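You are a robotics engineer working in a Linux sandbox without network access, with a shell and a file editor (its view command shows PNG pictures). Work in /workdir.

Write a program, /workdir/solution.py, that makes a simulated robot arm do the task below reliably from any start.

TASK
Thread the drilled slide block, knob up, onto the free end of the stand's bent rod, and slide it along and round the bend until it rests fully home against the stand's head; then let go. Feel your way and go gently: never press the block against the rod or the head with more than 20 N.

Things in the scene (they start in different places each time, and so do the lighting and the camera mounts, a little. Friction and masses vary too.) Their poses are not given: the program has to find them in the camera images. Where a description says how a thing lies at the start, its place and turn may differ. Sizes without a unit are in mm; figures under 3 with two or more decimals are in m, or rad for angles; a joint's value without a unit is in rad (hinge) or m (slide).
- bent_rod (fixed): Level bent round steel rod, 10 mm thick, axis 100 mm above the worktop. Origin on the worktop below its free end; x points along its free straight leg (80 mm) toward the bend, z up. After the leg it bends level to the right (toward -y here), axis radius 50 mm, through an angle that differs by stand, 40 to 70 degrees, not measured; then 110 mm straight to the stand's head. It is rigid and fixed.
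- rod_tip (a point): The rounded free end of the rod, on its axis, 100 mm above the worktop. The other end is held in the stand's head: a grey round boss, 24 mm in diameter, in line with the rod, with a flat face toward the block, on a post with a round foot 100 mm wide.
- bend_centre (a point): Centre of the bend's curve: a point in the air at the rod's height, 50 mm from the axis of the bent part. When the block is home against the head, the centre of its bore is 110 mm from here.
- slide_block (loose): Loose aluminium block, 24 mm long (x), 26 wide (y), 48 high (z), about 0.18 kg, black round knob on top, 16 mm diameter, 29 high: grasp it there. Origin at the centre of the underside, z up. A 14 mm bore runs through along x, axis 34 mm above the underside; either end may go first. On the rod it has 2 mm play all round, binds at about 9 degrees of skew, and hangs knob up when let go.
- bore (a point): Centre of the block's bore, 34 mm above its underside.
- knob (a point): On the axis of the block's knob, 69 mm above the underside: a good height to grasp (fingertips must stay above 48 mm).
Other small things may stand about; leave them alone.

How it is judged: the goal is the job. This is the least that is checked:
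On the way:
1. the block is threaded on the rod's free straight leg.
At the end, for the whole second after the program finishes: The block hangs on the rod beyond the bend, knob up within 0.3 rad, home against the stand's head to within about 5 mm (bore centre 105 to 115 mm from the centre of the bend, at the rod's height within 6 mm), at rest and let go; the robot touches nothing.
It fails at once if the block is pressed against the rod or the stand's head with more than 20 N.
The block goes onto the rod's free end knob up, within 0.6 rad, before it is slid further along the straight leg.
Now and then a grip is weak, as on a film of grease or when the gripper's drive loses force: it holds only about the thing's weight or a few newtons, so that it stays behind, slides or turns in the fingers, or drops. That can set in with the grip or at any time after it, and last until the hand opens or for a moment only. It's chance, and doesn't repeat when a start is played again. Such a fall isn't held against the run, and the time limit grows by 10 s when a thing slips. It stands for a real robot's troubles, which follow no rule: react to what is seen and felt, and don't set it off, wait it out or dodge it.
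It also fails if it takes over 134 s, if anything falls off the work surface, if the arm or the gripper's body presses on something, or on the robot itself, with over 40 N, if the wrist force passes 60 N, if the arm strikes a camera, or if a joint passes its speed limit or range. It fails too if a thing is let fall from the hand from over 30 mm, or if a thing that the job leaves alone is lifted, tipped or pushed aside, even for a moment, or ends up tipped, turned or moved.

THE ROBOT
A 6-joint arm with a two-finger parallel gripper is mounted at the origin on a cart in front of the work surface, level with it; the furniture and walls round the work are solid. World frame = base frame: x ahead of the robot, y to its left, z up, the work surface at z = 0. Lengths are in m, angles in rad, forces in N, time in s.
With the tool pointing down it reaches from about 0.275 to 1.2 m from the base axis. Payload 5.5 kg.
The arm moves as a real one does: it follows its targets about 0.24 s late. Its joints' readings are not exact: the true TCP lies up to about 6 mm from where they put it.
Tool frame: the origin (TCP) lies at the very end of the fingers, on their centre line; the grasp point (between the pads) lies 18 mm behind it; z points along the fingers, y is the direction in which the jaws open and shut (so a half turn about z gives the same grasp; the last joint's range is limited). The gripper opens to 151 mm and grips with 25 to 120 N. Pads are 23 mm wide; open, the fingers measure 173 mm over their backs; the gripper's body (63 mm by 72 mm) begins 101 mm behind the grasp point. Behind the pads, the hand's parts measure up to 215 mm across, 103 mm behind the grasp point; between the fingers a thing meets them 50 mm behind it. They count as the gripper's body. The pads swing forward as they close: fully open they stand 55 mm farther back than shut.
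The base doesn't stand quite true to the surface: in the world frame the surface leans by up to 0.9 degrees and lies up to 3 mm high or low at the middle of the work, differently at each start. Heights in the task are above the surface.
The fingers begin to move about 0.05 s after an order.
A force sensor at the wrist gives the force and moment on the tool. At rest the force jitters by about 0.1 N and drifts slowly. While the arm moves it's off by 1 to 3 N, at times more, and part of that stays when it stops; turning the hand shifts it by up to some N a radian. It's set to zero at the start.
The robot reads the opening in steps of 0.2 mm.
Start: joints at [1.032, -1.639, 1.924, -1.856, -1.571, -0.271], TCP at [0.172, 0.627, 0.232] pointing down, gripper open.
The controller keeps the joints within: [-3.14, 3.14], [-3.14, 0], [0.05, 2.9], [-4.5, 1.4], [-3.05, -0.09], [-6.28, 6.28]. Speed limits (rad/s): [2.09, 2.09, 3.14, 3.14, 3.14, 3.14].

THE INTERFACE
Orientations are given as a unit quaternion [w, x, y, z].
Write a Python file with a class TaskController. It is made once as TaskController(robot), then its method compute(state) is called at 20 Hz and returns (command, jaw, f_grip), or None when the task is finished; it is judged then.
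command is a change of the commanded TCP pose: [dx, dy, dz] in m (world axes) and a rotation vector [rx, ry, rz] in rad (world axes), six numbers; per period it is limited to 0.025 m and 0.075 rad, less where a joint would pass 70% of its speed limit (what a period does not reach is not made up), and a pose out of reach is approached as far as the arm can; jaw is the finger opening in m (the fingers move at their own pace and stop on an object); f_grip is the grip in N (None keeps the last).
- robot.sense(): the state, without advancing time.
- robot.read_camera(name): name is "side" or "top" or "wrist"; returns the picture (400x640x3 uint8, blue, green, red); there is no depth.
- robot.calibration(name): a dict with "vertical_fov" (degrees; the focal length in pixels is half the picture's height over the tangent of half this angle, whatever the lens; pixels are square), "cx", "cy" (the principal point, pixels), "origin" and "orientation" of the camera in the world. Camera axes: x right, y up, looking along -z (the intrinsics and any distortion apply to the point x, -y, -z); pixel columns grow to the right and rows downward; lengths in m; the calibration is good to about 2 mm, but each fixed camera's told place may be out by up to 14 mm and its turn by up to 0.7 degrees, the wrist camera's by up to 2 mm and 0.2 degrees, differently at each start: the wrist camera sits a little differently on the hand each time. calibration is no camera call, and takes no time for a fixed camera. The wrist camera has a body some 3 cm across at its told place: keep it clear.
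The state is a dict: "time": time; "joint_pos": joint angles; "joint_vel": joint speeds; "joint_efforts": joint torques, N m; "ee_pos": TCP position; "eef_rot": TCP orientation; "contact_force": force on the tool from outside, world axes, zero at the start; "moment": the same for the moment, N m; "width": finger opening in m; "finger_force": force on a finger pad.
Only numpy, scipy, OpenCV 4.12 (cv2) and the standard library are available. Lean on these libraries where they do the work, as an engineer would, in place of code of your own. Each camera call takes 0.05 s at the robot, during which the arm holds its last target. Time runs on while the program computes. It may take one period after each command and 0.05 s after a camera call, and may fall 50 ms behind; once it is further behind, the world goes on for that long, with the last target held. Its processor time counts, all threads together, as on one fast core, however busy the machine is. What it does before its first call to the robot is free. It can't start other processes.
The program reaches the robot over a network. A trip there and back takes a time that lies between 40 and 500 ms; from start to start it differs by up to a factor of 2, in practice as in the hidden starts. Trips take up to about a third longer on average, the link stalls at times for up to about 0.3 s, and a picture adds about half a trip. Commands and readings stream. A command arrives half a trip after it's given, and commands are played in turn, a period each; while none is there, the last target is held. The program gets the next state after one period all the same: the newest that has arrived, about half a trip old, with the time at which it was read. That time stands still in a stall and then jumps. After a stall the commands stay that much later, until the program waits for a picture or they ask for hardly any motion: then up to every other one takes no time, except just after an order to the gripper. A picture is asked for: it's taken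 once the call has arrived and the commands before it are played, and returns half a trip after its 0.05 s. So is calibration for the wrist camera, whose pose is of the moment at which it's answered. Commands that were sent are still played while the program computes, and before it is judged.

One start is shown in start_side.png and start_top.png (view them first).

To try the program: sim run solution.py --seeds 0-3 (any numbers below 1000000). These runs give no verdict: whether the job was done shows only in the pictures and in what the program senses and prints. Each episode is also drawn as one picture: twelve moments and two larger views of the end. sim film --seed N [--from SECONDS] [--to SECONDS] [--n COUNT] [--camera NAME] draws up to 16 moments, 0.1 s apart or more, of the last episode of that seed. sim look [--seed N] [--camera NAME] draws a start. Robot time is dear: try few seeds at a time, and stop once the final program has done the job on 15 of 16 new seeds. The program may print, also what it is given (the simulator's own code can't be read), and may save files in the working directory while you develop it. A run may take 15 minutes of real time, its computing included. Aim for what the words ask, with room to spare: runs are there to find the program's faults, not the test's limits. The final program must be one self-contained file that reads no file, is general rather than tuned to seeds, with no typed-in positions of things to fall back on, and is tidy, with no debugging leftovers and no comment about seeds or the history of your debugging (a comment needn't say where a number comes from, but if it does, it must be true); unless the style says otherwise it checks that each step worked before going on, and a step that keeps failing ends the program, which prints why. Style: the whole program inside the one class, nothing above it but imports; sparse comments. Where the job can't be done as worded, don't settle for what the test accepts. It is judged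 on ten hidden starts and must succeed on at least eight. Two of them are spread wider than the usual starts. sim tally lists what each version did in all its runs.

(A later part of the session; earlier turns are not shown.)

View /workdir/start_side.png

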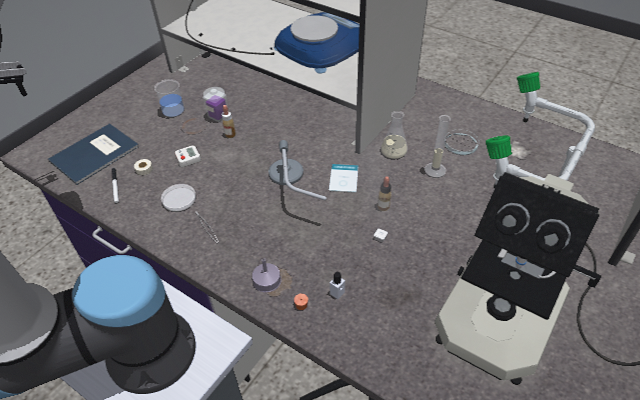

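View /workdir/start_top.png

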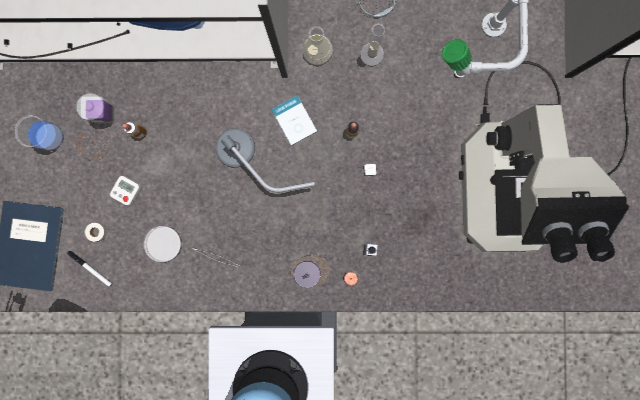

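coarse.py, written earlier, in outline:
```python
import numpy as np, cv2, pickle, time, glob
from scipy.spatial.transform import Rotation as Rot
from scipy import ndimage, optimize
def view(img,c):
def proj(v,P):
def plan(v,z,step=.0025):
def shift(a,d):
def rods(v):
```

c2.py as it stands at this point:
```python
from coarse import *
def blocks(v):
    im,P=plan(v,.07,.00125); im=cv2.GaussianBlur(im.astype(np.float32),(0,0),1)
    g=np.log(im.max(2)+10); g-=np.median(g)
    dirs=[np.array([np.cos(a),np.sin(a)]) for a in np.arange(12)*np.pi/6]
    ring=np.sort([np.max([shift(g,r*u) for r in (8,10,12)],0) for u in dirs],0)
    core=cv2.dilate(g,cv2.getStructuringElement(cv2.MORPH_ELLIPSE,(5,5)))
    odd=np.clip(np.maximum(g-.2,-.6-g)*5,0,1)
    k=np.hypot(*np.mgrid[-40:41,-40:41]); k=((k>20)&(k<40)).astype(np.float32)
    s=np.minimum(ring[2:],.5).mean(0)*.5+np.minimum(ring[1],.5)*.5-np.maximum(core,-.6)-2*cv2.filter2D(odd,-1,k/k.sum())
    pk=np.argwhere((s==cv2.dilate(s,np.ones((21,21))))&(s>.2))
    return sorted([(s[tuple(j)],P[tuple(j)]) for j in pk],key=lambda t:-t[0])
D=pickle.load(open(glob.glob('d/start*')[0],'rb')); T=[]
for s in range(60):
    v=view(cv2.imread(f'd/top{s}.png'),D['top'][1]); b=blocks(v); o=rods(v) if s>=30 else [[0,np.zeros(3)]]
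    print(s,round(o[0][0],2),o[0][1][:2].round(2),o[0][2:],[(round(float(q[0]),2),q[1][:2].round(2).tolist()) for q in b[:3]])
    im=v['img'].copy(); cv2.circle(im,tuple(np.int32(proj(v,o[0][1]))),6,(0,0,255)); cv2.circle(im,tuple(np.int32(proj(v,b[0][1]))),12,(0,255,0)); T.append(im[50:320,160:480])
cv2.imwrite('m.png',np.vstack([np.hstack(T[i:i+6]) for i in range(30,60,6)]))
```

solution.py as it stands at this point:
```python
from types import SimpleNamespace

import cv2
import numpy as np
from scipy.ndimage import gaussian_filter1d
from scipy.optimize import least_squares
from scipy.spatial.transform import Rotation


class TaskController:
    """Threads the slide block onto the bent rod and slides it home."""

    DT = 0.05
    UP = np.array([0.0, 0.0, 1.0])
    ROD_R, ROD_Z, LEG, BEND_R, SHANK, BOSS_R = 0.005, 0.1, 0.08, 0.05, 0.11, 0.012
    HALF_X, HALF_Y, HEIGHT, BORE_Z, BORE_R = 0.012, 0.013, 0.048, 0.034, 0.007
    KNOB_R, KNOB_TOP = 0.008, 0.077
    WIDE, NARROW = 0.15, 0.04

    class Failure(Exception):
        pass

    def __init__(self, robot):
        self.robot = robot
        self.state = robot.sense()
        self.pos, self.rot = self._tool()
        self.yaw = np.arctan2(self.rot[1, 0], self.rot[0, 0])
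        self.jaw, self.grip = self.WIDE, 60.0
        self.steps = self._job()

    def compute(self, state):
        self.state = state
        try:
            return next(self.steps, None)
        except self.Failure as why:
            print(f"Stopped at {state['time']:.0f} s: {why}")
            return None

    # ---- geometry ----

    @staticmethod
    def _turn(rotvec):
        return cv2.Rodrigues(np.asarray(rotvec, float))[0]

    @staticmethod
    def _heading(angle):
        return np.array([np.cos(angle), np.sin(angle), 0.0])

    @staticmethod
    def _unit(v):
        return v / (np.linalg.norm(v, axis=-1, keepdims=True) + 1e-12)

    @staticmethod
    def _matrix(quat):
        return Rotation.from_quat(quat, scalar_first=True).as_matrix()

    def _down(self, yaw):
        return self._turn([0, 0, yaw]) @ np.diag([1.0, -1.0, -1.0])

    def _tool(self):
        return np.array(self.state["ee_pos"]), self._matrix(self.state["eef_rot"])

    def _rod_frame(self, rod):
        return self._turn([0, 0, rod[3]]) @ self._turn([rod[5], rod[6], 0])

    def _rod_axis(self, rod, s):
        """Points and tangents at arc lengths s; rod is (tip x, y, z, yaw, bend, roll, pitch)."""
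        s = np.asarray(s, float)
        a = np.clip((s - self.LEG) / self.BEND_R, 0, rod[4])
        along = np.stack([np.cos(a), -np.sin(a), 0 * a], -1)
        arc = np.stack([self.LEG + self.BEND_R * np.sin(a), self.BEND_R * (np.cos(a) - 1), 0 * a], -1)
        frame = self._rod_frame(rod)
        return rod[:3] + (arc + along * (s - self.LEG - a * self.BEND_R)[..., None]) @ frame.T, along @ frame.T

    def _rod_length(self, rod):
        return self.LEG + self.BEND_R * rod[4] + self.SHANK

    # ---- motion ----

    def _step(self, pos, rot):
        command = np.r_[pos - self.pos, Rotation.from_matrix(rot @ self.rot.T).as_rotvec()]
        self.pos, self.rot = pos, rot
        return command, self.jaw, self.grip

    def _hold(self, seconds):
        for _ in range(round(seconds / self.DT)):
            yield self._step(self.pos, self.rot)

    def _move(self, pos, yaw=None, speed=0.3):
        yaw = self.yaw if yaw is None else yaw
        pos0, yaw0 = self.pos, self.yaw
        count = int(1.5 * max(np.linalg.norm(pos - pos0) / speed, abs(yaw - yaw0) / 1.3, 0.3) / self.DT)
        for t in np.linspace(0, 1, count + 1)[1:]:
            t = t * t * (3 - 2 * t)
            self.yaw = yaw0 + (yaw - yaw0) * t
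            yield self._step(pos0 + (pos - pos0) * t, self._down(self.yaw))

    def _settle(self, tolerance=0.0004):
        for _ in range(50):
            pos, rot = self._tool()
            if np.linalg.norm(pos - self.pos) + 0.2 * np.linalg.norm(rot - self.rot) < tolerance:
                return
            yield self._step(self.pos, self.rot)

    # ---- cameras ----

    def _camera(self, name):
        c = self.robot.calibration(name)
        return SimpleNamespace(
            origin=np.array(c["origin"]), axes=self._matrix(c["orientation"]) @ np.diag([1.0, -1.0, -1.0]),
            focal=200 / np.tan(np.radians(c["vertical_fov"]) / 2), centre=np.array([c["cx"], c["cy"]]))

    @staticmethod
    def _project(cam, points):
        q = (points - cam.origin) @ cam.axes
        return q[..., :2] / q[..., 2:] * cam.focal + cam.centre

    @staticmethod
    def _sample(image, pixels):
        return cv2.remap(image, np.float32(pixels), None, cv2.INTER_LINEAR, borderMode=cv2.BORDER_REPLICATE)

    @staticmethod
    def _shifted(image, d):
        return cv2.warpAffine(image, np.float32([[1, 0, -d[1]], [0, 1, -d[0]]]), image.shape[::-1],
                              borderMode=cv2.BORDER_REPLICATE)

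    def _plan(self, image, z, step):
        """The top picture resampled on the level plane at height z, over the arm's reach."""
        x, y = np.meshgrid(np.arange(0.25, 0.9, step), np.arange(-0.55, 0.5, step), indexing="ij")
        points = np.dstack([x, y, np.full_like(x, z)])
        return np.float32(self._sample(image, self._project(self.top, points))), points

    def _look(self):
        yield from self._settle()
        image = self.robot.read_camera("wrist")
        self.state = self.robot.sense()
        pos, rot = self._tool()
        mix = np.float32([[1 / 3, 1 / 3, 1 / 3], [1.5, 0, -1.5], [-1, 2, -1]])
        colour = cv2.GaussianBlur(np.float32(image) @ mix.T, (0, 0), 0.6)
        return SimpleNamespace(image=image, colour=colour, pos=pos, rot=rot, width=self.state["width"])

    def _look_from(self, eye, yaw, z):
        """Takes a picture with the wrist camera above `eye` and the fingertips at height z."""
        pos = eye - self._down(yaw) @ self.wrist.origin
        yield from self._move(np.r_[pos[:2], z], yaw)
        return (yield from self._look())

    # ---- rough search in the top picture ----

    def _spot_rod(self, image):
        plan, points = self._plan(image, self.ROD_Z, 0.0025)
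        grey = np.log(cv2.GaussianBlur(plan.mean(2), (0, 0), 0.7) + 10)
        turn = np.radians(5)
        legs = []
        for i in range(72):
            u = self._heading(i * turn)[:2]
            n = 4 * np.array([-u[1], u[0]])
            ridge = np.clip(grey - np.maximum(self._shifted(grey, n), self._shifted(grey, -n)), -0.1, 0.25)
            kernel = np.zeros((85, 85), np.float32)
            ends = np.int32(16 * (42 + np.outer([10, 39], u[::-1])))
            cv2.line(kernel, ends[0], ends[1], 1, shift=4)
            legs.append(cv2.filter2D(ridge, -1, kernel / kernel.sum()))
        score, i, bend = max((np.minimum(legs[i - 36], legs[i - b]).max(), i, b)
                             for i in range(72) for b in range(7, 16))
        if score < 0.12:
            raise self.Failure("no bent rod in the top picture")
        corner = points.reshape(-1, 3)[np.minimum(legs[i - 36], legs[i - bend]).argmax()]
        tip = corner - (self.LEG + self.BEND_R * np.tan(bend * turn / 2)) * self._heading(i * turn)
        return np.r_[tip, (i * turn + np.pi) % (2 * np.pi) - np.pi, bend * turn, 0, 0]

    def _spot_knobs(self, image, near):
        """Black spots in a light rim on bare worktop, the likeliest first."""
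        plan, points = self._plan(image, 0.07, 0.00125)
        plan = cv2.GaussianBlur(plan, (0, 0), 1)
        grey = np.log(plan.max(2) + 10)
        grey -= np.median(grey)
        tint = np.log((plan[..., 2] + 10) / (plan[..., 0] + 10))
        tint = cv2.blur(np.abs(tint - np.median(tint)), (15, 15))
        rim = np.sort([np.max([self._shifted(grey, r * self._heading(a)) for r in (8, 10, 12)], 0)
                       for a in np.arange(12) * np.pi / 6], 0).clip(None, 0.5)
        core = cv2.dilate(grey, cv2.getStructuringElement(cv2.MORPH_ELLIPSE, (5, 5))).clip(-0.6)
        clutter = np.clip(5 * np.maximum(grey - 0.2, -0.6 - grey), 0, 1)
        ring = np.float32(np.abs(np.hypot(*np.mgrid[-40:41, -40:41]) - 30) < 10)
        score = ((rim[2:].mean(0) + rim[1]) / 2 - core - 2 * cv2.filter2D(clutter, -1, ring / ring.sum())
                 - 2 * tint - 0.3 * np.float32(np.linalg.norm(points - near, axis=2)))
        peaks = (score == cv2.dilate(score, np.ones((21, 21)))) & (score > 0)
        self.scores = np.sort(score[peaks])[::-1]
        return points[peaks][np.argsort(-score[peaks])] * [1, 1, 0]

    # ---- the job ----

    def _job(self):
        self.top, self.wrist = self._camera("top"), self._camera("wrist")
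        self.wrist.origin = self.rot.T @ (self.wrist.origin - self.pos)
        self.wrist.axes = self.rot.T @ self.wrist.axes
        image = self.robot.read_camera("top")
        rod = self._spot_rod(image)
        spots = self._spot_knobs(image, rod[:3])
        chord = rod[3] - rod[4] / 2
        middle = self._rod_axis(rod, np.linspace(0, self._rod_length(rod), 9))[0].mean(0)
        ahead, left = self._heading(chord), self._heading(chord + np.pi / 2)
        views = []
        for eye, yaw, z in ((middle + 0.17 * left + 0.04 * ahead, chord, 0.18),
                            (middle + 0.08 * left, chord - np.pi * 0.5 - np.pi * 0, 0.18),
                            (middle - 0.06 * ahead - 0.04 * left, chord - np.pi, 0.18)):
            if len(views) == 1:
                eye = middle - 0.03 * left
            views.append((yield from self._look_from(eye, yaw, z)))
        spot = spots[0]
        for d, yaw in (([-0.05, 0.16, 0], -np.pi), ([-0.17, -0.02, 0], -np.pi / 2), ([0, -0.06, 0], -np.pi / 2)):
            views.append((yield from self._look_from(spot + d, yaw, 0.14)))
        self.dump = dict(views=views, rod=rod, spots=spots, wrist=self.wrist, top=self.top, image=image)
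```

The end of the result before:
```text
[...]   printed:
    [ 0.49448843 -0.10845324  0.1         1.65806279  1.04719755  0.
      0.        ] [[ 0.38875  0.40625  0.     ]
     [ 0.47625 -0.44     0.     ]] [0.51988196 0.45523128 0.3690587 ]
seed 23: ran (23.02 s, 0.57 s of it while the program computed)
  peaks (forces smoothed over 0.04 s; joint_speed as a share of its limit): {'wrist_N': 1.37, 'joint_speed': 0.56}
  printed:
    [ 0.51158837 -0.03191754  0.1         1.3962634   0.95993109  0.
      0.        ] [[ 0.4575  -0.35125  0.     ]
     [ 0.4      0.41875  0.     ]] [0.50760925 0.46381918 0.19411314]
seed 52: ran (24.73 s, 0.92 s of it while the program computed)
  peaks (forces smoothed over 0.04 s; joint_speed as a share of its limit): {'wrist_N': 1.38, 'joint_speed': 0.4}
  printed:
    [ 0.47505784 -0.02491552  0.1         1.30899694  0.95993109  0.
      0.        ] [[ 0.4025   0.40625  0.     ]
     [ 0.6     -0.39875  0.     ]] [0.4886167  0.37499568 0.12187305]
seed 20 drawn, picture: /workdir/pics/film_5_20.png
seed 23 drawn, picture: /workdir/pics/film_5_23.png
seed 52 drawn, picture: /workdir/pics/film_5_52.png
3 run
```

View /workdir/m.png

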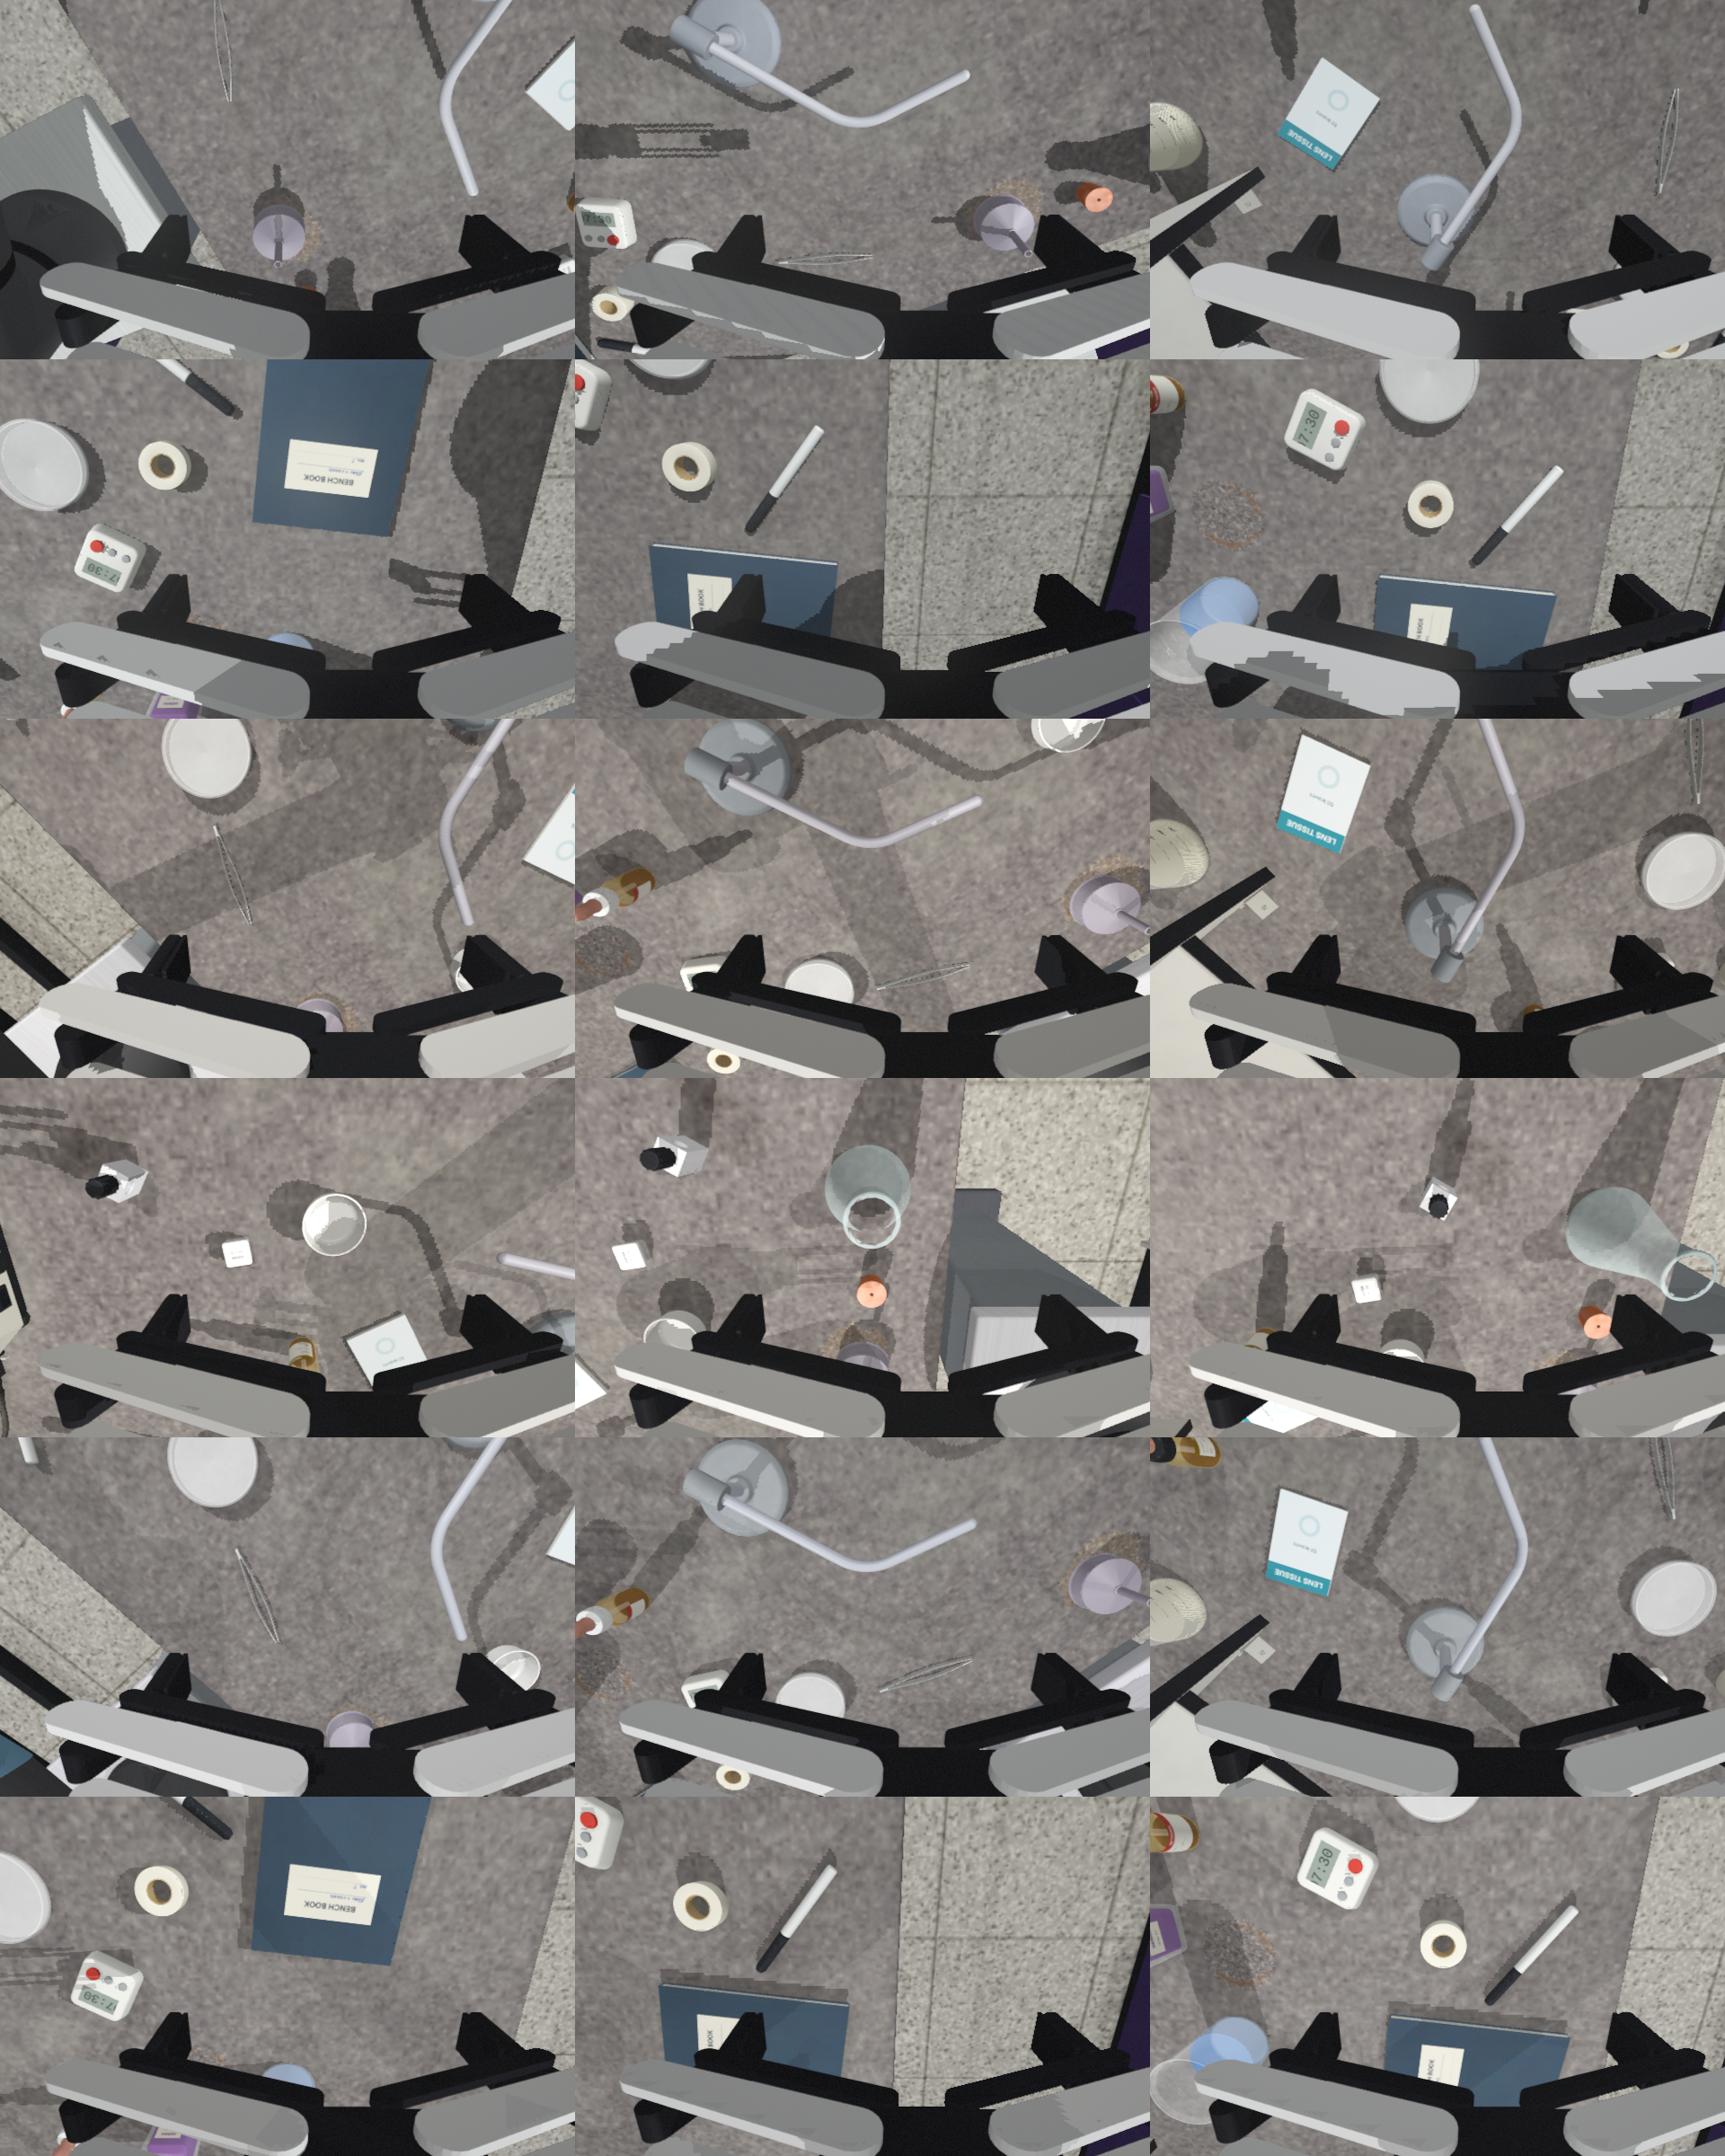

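```bash
cd /workdir; python3 - <<'E'
s=open('solution.py').read()
s=s.replace('''        ring = np.float32(np.abs(np.hypot(*np.mgrid[-40:41, -40:41]) - 30) < 10)
        score = ((rim[2:].mean(0) + rim[1]) / 2 - core - 2 * cv2.filter2D(clutter, -1, ring / ring.sum())
                 - 2 * tint - 0.3 * np.float32(np.linalg.norm(points - near, axis=2)))''','''        radius = np.hypot(*np.mgrid[-40:41, -40:41])
        ring = np.float32((radius > 13) & (radius < 40)) / np.float32(radius + 1) ** 2
        halo = np.median([self._shifted(grey, 15 * self._heading(a)) for a in np.arange(9) * np.pi / 4.5], 0)
        score = ((rim[2:].mean(0) + rim[1]) / 2 - core - halo.clip(0) - 2 * tint
                 - 1.5 * cv2.filter2D(clutter, -1, ring / ring.sum())
                 - 0.3 * np.float32(np.linalg.norm(points - near, axis=2)))''')
s=s.replace('''    # ---- the job ----
''','''    # ---- outlines fitted to the wrist pictures ----

    def _eye(self, view, trim):
        """The wrist camera of a view; trim corrects its told place and turn on the hand."""
        return SimpleNamespace(origin=view.pos + view.rot @ (self.wrist.origin + trim[:3]),
                               axes=view.rot @ self._turn(trim[3:]) @ self.wrist.axes,
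                               focal=self.wrist.focal, centre=self.wrist.centre)

    def _rod_outline(self, rod, eye):
        """Edge points, their tangents and which of them face the eye."""
        end = self._rod_length(rod)
        s = np.r_[np.linspace(0.007, end - 0.012, 56), end + np.linspace(0.004, 0.026, 5)]
        axis, along = self._rod_axis(rod, s)
        side = self._unit(np.cross(along, axis - eye)) * np.where(s > end, self.BOSS_R, self.ROD_R)[:, None]
        a = np.linspace(-0.8, 0.8, 5)[:, None]
        centre = rod[:3] + along[0] * self.TIP
        u = self._unit(side[0])
        v = self._unit(np.cross(u, centre - eye))
        v *= -np.sign(v @ along[0])
        points = np.r_[axis + side, axis - side, centre + self.ROD_R * (v * np.cos(a) + u * np.sin(a))]
        return points, np.r_[along, along, u * np.cos(a) - v * np.sin(a)], np.ones(len(points), bool)

    def _block_edges(self):
        """Points along the box's edges, their tangents and the normals of the two faces that meet there."""
        half, unit, rows = np.array([self.HALF_X, self.HALF_Y, self.HEIGHT / 2]), np.eye(3), []
        for k in range(3):
            for a in (unit[k - 1], -unit[k - 1]):
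                for b in (unit[k - 2], -unit[k - 2]):
                    rows += [((a + b + t * unit[k] + self.UP) * half, unit[k], a, b)
                             for t in np.linspace(-0.75, 0.75, 6)]
        return np.array(rows).transpose(1, 0, 2)

    def _block_outline(self, pos, rot, eye):
        eye = (eye - pos) @ rot
        box, along, face_a, face_b = self.box
        ray = self._unit(eye - box)
        facing = np.maximum((ray * face_a).sum(1), (ray * face_b).sum(1)) > 0.03
        a = np.arctan2(eye[1], eye[0]) + np.r_[np.linspace(-1.2, 1.2, 5), np.pi + np.linspace(-1.3, 1.3, 7),
                                               np.repeat([np.pi / 2, -np.pi / 2], 3)]
        z = np.r_[[self.HEIGHT] * 5, [self.KNOB_TOP] * 7, np.tile([0.055, 0.063, 0.071], 2)]
        knob = np.c_[self.KNOB_R * np.cos(a), self.KNOB_R * np.sin(a), z]
        round_knob = np.r_[np.c_[-np.sin(a), np.cos(a), 0 * a][:12], [self.UP] * 6]
        points = np.r_[box, knob]
        sight = points[:, None] + self._unit(eye - points)[:, None] * np.linspace(0.002, 0.08, 27)[:, None]
        height = sight[..., 2]
        in_knob = (np.hypot(sight[..., 0], sight[..., 1]) < self.KNOB_R + 0.001) & (height > self.HEIGHT) & (height < self.KNOB_TOP)
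        in_box = (np.abs(sight[..., :2]) < [self.HALF_X, self.HALF_Y]).all(2) & (height > 0) & (height < self.HEIGHT)
        seen = np.r_[facing & ~in_knob[:len(box)].any(1), ~in_box[len(box):].any(1)]
        return pos + points @ rot.T, np.r_[along, round_knob] @ rot.T, seen

    def _clear_of_hand(self, view, eye, points):
        local, eye = (points - view.pos) @ view.rot, (eye - view.pos) @ view.rot
        clear = np.ones(len(points), bool)
        tips = -0.05 if view.width > 0.14 else 0.001
        for x in (0.013, 0.0, -0.013):
            t = (eye[0] - x) / np.maximum(eye[0] - local[:, 0], 1e-6)
            _, y, z = (eye + t.clip(0, 1)[:, None] * (local - eye)).T
            between = (np.abs(y) < min(view.width / 2 - 0.001, 0.045)) & (z > -0.085)
            clear &= (t > 1.02) | (z > tips) | between
        return clear

    def _trace(self, view, outline, trim):
        """The visible part of an outline in the picture: indices, pixels and unit normals."""
        cam = self._eye(view, trim)
        points, along, seen = outline(cam.origin)
        pixels = self._project(cam, points)
        along = (self._project(cam, points + 0.001 * along) - pixels)
        seen = seen & self._clear_of_hand(view, cam.origin, points) & (np.linalg.norm(along, axis=1) > 0.2)
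        index = np.flatnonzero(seen & (np.abs(pixels - [320, 200]) < [315, 195]).all(1))
        return index, pixels[index], self._unit(along[index])[:, ::-1] * [1, -1]

    def _edges(self, view, pixels, normals, reach):
        """Offset along each normal to the nearest sharp edge, and that edge's strength from 0 to 1."""
        d = np.arange(-reach - 4, reach + 4.1, 0.25)
        grid = pixels[:, None] + normals[:, None] * d[:, None]
        along = (normals[:, ::-1] * [1, -1])[:, None]
        profile = np.mean([self._sample(view.colour, grid + t * along) for t in (-2, -1, 0, 1, 2)], 0)
        slope = np.linalg.norm(gaussian_filter1d(profile, 1.2, axis=1, order=1), axis=2) * 4
        sharp = slope - 0.7 * gaussian_filter1d(slope, 6, axis=1)
        peak = (sharp > np.roll(sharp, 1, 1)) & (sharp >= np.roll(sharp, -1, 1)) & (np.abs(d) <= reach)
        strength = peak * sharp.clip(0) / (sharp.clip(0) + 4)
        best = (strength * np.exp(-0.7 * (d / reach) ** 2)).argmax(1).clip(1)
        row = np.arange(len(best))
        a, b, c = (sharp[row, best + k] for k in (-1, 0, 1))
        return d[best] + 0.125 * ((a - c) / np.minimum(a - 2 * b + c, -1e-6)).clip(-1, 1), strength[row, best]

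    def _fit(self, model, start, spread, views, reaches=(5, 3, 2, 1.5)):
        """Fits model(x) -> (outline, trim) to the views, near `start`; returns x and the edge support per view."""
        spread = np.asarray(spread)

        def residuals(u, matches):
            outline, trim = model(start + u * spread)
            parts = [0.5 * u]
            for view, (index, target, normals, weight) in matches:
                cam = self._eye(view, trim)
                miss = ((self._project(cam, outline(cam.origin)[0][index]) - target) * normals).sum(1)
                parts.append(weight * miss / (1 + (miss / (0.4 * reach)) ** 2) ** 0.35)
            return np.concatenate(parts)

        u = np.zeros(len(start))
        for reach in reaches:
            matches = []
            for view in views:
                index, pixels, normals = self._trace(view, *model(start + u * spread))
                if len(index) > 3:
                    offset, strength = self._edges(view, pixels, normals, reach)
                    matches.append((view, (index, pixels + offset[:, None] * normals, normals, strength)))
            u = least_squares(residuals, u, args=(matches,), max_nfev=4, ftol=1e-2, method="trf").x
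        x = start + u * spread
        return x, np.array([self._support(view, *model(x)) for view in views])

    def _support(self, view, outline, trim):
        index, pixels, normals = self._trace(view, outline, trim)
        if len(index) < 8:
            return 0.0
        offset, strength = self._edges(view, pixels, normals, 1.5)
        return np.mean(strength * np.exp(-(offset / 0.8) ** 2))

    def _match(self, view, outlines, inside, reach):
        """Slides each outline over the picture; returns the best score, outline number and pixel shift.

        inside holds, for each outline, points on the thing and whether they are black."""
        if not hasattr(view, "slopes"):
            gx, gy = (cv2.Sobel(view.colour, -1, *o, scale=1 / 8) for o in ((1, 0), (0, 1)))
            view.slopes = []
            for a in np.arange(12) * np.pi / 12:
                along, across = (np.sqrt(cv2.transform(np.square(gx * float(np.cos(b)) + gy * float(np.sin(b))),
                                                       np.ones((1, 3)))) for b in (a + np.pi / 2, a))
                edge = np.maximum(across - along, 0)
                view.slopes.append(cv2.GaussianBlur(edge / (edge + 6), (0, 0), 1))
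            grey = view.colour[..., 0] / np.median(view.colour[:200, :, 0])
            view.tone = {False: np.clip(grey * 2 - 0.8, 0, 1), True: np.clip(2 - grey * 3.5, 0, 1)}

        def patch(image, pixel):
            return cv2.getRectSubPix(image, (2 * reach + 1,) * 2, (round(pixel[0]), round(pixel[1])))

        results = []
        for k, (outline, (points, black)) in enumerate(zip(outlines, inside)):
            _, pixels, normals = self._trace(view, outline, self.trim)
            if len(pixels) < 8:
                continue
            turn = np.round(np.arctan2(normals[:, 1], normals[:, 0]) * 12 / np.pi).astype(int) % 12
            score = sum(patch(view.slopes[t], p) for t, p in zip(turn, pixels)) / len(pixels)
            spots = self._project(self._eye(view, self.trim), points)
            score += 0.5 * sum(patch(view.tone[b], p) for b, p in zip(black, spots)) / len(spots)
            _, best, _, at = cv2.minMaxLoc(score)
            results.append((best, k, np.array(at) - reach))
        return max(results, key=lambda r: r[0], default=(0.0, 0, np.zeros(2)))

    def _level_shift(self, view, point, shift):
        """The level move of a point that shifts its image by so many pixels."""
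        cam = self._eye(view, self.trim)
        ray = cam.axes @ np.r_[(self._project(cam, point) + shift - cam.centre) / cam.focal, 1]
        return cam.origin + ray * (point[2] - cam.origin[2]) / ray[2] - point

    def _fit_rod(self, rod, views):
        """views[0] looks straight down on the whole rod."""
        s = np.linspace(0.01, self._rod_length(rod) - 0.01, 12)
        middle = self._rod_axis(rod, s)[0].mean(0)
        guesses = [rod + [0, 0, 0, a, b, 0, 0] for a in np.linspace(-0.08, 0.08, 5) for b in np.linspace(-0.1, 0.1, 5)]
        _, k, shift = self._match(views[0], [lambda eye, g=g: self._rod_outline(g, eye) for g in guesses],
                                  [(self._rod_axis(g, s)[0], [False] * len(s)) for g in guesses], 60)
        rod = guesses[k] + np.r_[self._level_shift(views[0], middle, shift), 0, 0, 0, 0]

        def model(x):
            return (lambda eye: self._rod_outline(x[:7], eye)), x[7:]

        spread = np.r_[0.01, 0.01, 0.004, 0.1, 0.1, 0.008, 0.008, [0.001] * 3, [0.002] * 3]
        x, _ = self._fit(model, np.r_[rod, np.zeros(6)], spread * np.r_[1, 1, 0.01, 1, 1, [0.01] * 8], views[:1], (5, 3))
        return self._fit(model, x, spread, views, (9, 6, 3, 2, 1.5))

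    # ---- the job ----
''')
s=s.replace("        self.steps = self._job()","        self.trim = np.zeros(6)\n        self.box = self._block_edges()\n        self.steps = self._job()").replace("    WIDE,","    TIP = 0.005\n    WIDE,",1)
open('solution.py','w').write(s)
E
cat > off.py <<'E'
import pickle,glob,cv2,time,numpy as np
from types import SimpleNamespace as NS
from solution import TaskController as T
np.set_printoptions(precision=2,suppress=True,linewidth=190)
def mk(D):
    c=T.__new__(T); c.wrist=D['wrist']; c.top=D['top']; c.trim=np.zeros(6); c.box=c._block_edges()
    for v in D['views']:
        mix = np.float32([[1 / 3, 1 / 3, 1 / 3], [1.5, 0, -1.5], [-1, 2, -1]])
        v.colour=cv2.GaussianBlur(np.float32(v.image) @ mix.T, (0, 0), 0.6)
    return c
def draw(c,v,outline,trim,size=None,k=2):
    i,p,n=c._trace(v,outline,trim); im=cv2.resize(v.image,None,fx=k,fy=k,interpolation=cv2.INTER_CUBIC)
    for q in p: cv2.circle(im,tuple(np.int32((q+.5)*k)),1,(0,0,255),-1)
    if size: im=cv2.getRectSubPix(im,(size,size),tuple(np.round(p.mean(0)*k)) if len(p) else (0,0))
    return im
E
cat > t1.py <<'E'
from off import *
R=[]
for f in sorted(glob.glob('d/sv_*')):
    D=pickle.load(open(f,'rb')); c=mk(D); V=D['views']; V=[V[1],V[0],V[2]]
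    print(c._spot_knobs(D['image'],D['rod'][:3])[:2].ravel(),c.scores[:3])
    t=time.process_time(); x,q=c._fit_rod(D['rod'],V); print(time.process_time()-t,x*1000,q, (x[:7]-D['rod'])*1000)
    o=lambda e:c._rod_outline(x[:7],e)
    for v in V:
        i,p,n=c._trace(v,o,x[7:]); d,s=c._edges(v,p,n,6)
        print('  ',[ '%.2f/%.2f'%(np.median(d[m]),np.std(d[m])) if m.any() else '-' for m in (i<20,(i>=61)&(i<81),(i>35)&(i<56),(i>96)&(i<117),(i>=56)&(i<61),(i>=117)&(i<122))],d[i>=122])
    R.append(np.hstack([draw(c,v,o,x[7:],640) for v in V]))
cv2.imwrite('m.png',np.vstack(R))
D=pickle.load(open(glob.glob('d/start*')[0],'rb'))
import coarse
v=coarse.view(None,D['top'][1]); c.top=NS(origin=v['o'],axes=v['R'],focal=v['f'],centre=v['c'])
for s in range(60):
    p=c._spot_knobs(cv2.imread(f'd/top{s}.png'),np.array([.5,-.03,.1]))
    if p[0,1]>0 or len(p)>1 and c.scores[0]-c.scores[1]<.2: print(s,p[:2].ravel(),c.scores[:2])
E
OMP_NUM_THREADS=1 python3 t1.py
```

View /workdir/m.png

```text
[ 0.48 -0.44  0.    0.32 -0.04  0.  ] [0.45 0.37 0.27]
0.39236005399999996 [ 494.19  -90.96   97.13 1610.63  999.12    0.06    6.72    0.1    -0.76   -0.18    1.2    -0.38    1.34] [0.52 0.6  0.5 ] [ -0.29  17.5   -2.87 -47.43 -48.07   0.06   6.72]
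   ['-0.02/0.10', '2.04/0.07', '-1.17/0.55', '0.23/0.16', '-0.98/0.80', '-0.53/0.22'] [-0.67 -0.24  0.06  0.4   0.14]
   ['-0.57/0.15', '0.29/0.06', '0.17/0.09', '-0.09/0.04', '-', '-'] [ 0.03  0.1   0.03 -0.14 -0.23]
   ['0.05/0.04', '2.03/0.08', '-0.79/0.47', '0.42/0.23', '-', '-0.09/0.15'] [-0.28  0.01  0.18  0.15]
[ 0.46 -0.35  0.    0.57 -0.03  0.  ] [0.47 0.15 0.15]
0.9342123040000001 [ 506.31  -21.37   98.88 1343.88  885.6     3.07    1.38    0.45   -1.44   -0.07    1.72    0.44   -0.04] [0.55 0.49 0.62] [ -5.28  10.55  -1.12 -52.39 -74.33   3.07   1.38]
   ['-0.10/0.24', '1.48/0.20', '0.01/0.07', '0.02/0.99', '-0.41/2.22', '0.27/0.34'] [-1.94 -2.12  0.34 -0.31 -0.6 ]
   ['-1.37/1.05', '-0.02/0.11', '-0.07/0.17', '1.20/0.56', '-', '-'] [ 0.12 -0.22 -0.62 -0.97 -1.34]
   ['0.12/0.15', '1.98/0.65', '0.04/0.09', '-0.15/0.93', '0.17/0.00', '0.37/1.36'] []
[ 0.59 -0.4   0.    0.29  0.16  0.  ] [0.32 0.12 0.11]
0.8607272250000002 [ 470.15   -9.49   94.84 1273.31  937.08    7.75    1.64    1.29   -0.89   -0.32    0.74    0.9     1.19] [0.66 0.64 0.62] [ -4.91  15.43  -5.16 -35.69 -22.86   7.75   1.64]
   ['-0.10/0.07', '0.25/0.16', '-0.08/0.18', '0.24/0.61', '-0.19/1.85', '0.40/0.15'] [-0.1   0.14 -0.   -0.04 -0.23]
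   ['-0.54/0.08', '0.27/0.05', '-0.17/0.11', '0.27/0.06', '-', '-'] [-0.13 -0.07 -0.11 -0.13 -0.36]
   ['0.03/0.06', '2.19/0.53', '-0.10/0.09', '-0.26/0.50', '-0.08/0.00', '0.41/0.09'] []
2 [ 0.52 -0.3   0.    0.58 -0.02  0.  ] [0.4  0.37]
5 [ 0.52 -0.28  0.    0.85 -0.2   0.  ] [0.46 0.27]
11 [ 0.41 -0.39  0.    0.41  0.02  0.  ] [0.42 0.27]
14 [ 0.42 -0.23  0.    0.56  0.05  0.  ] [0.36 0.3 ]
15 [ 0.53 -0.35  0.    0.53 -0.33  0.  ] [0.32 0.19]
18 [ 0.56 -0.36  0.    0.54 -0.03  0.  ] [0.49 0.48]
20 [ 0.5  -0.39  0.    0.34 -0.    0.  ] [0.43 0.36]
22 [ 0.43 -0.29  0.    0.46 -0.03  0.  ] [0.56 0.37]
26 [ 0.38 -0.29  0.    0.4  -0.29  0.  ] [0.41 0.3 ]
27 [ 0.44 -0.31  0.    0.47  0.03  0.  ] [0.49 0.3 ]
31 [ 0.35 -0.3   0.    0.34 -0.29  0.  ] [0.32 0.28]
35 [ 0.37 -0.37  0.    0.47 -0.11  0.  ] [0.47 0.38]
43 [ 0.4  -0.25  0.    0.48  0.01  0.  ] [0.39 0.28]
44 [ 0.54 -0.41  0.    0.5  -0.06  0.  ] [0.38 0.27]
50 [ 0.5  -0.11  0.    0.48 -0.03  0.  ] [0.42 0.3 ]
52 [ 0.6  -0.36  0.    0.72 -0.5   0.  ] [0.34 0.15]
```

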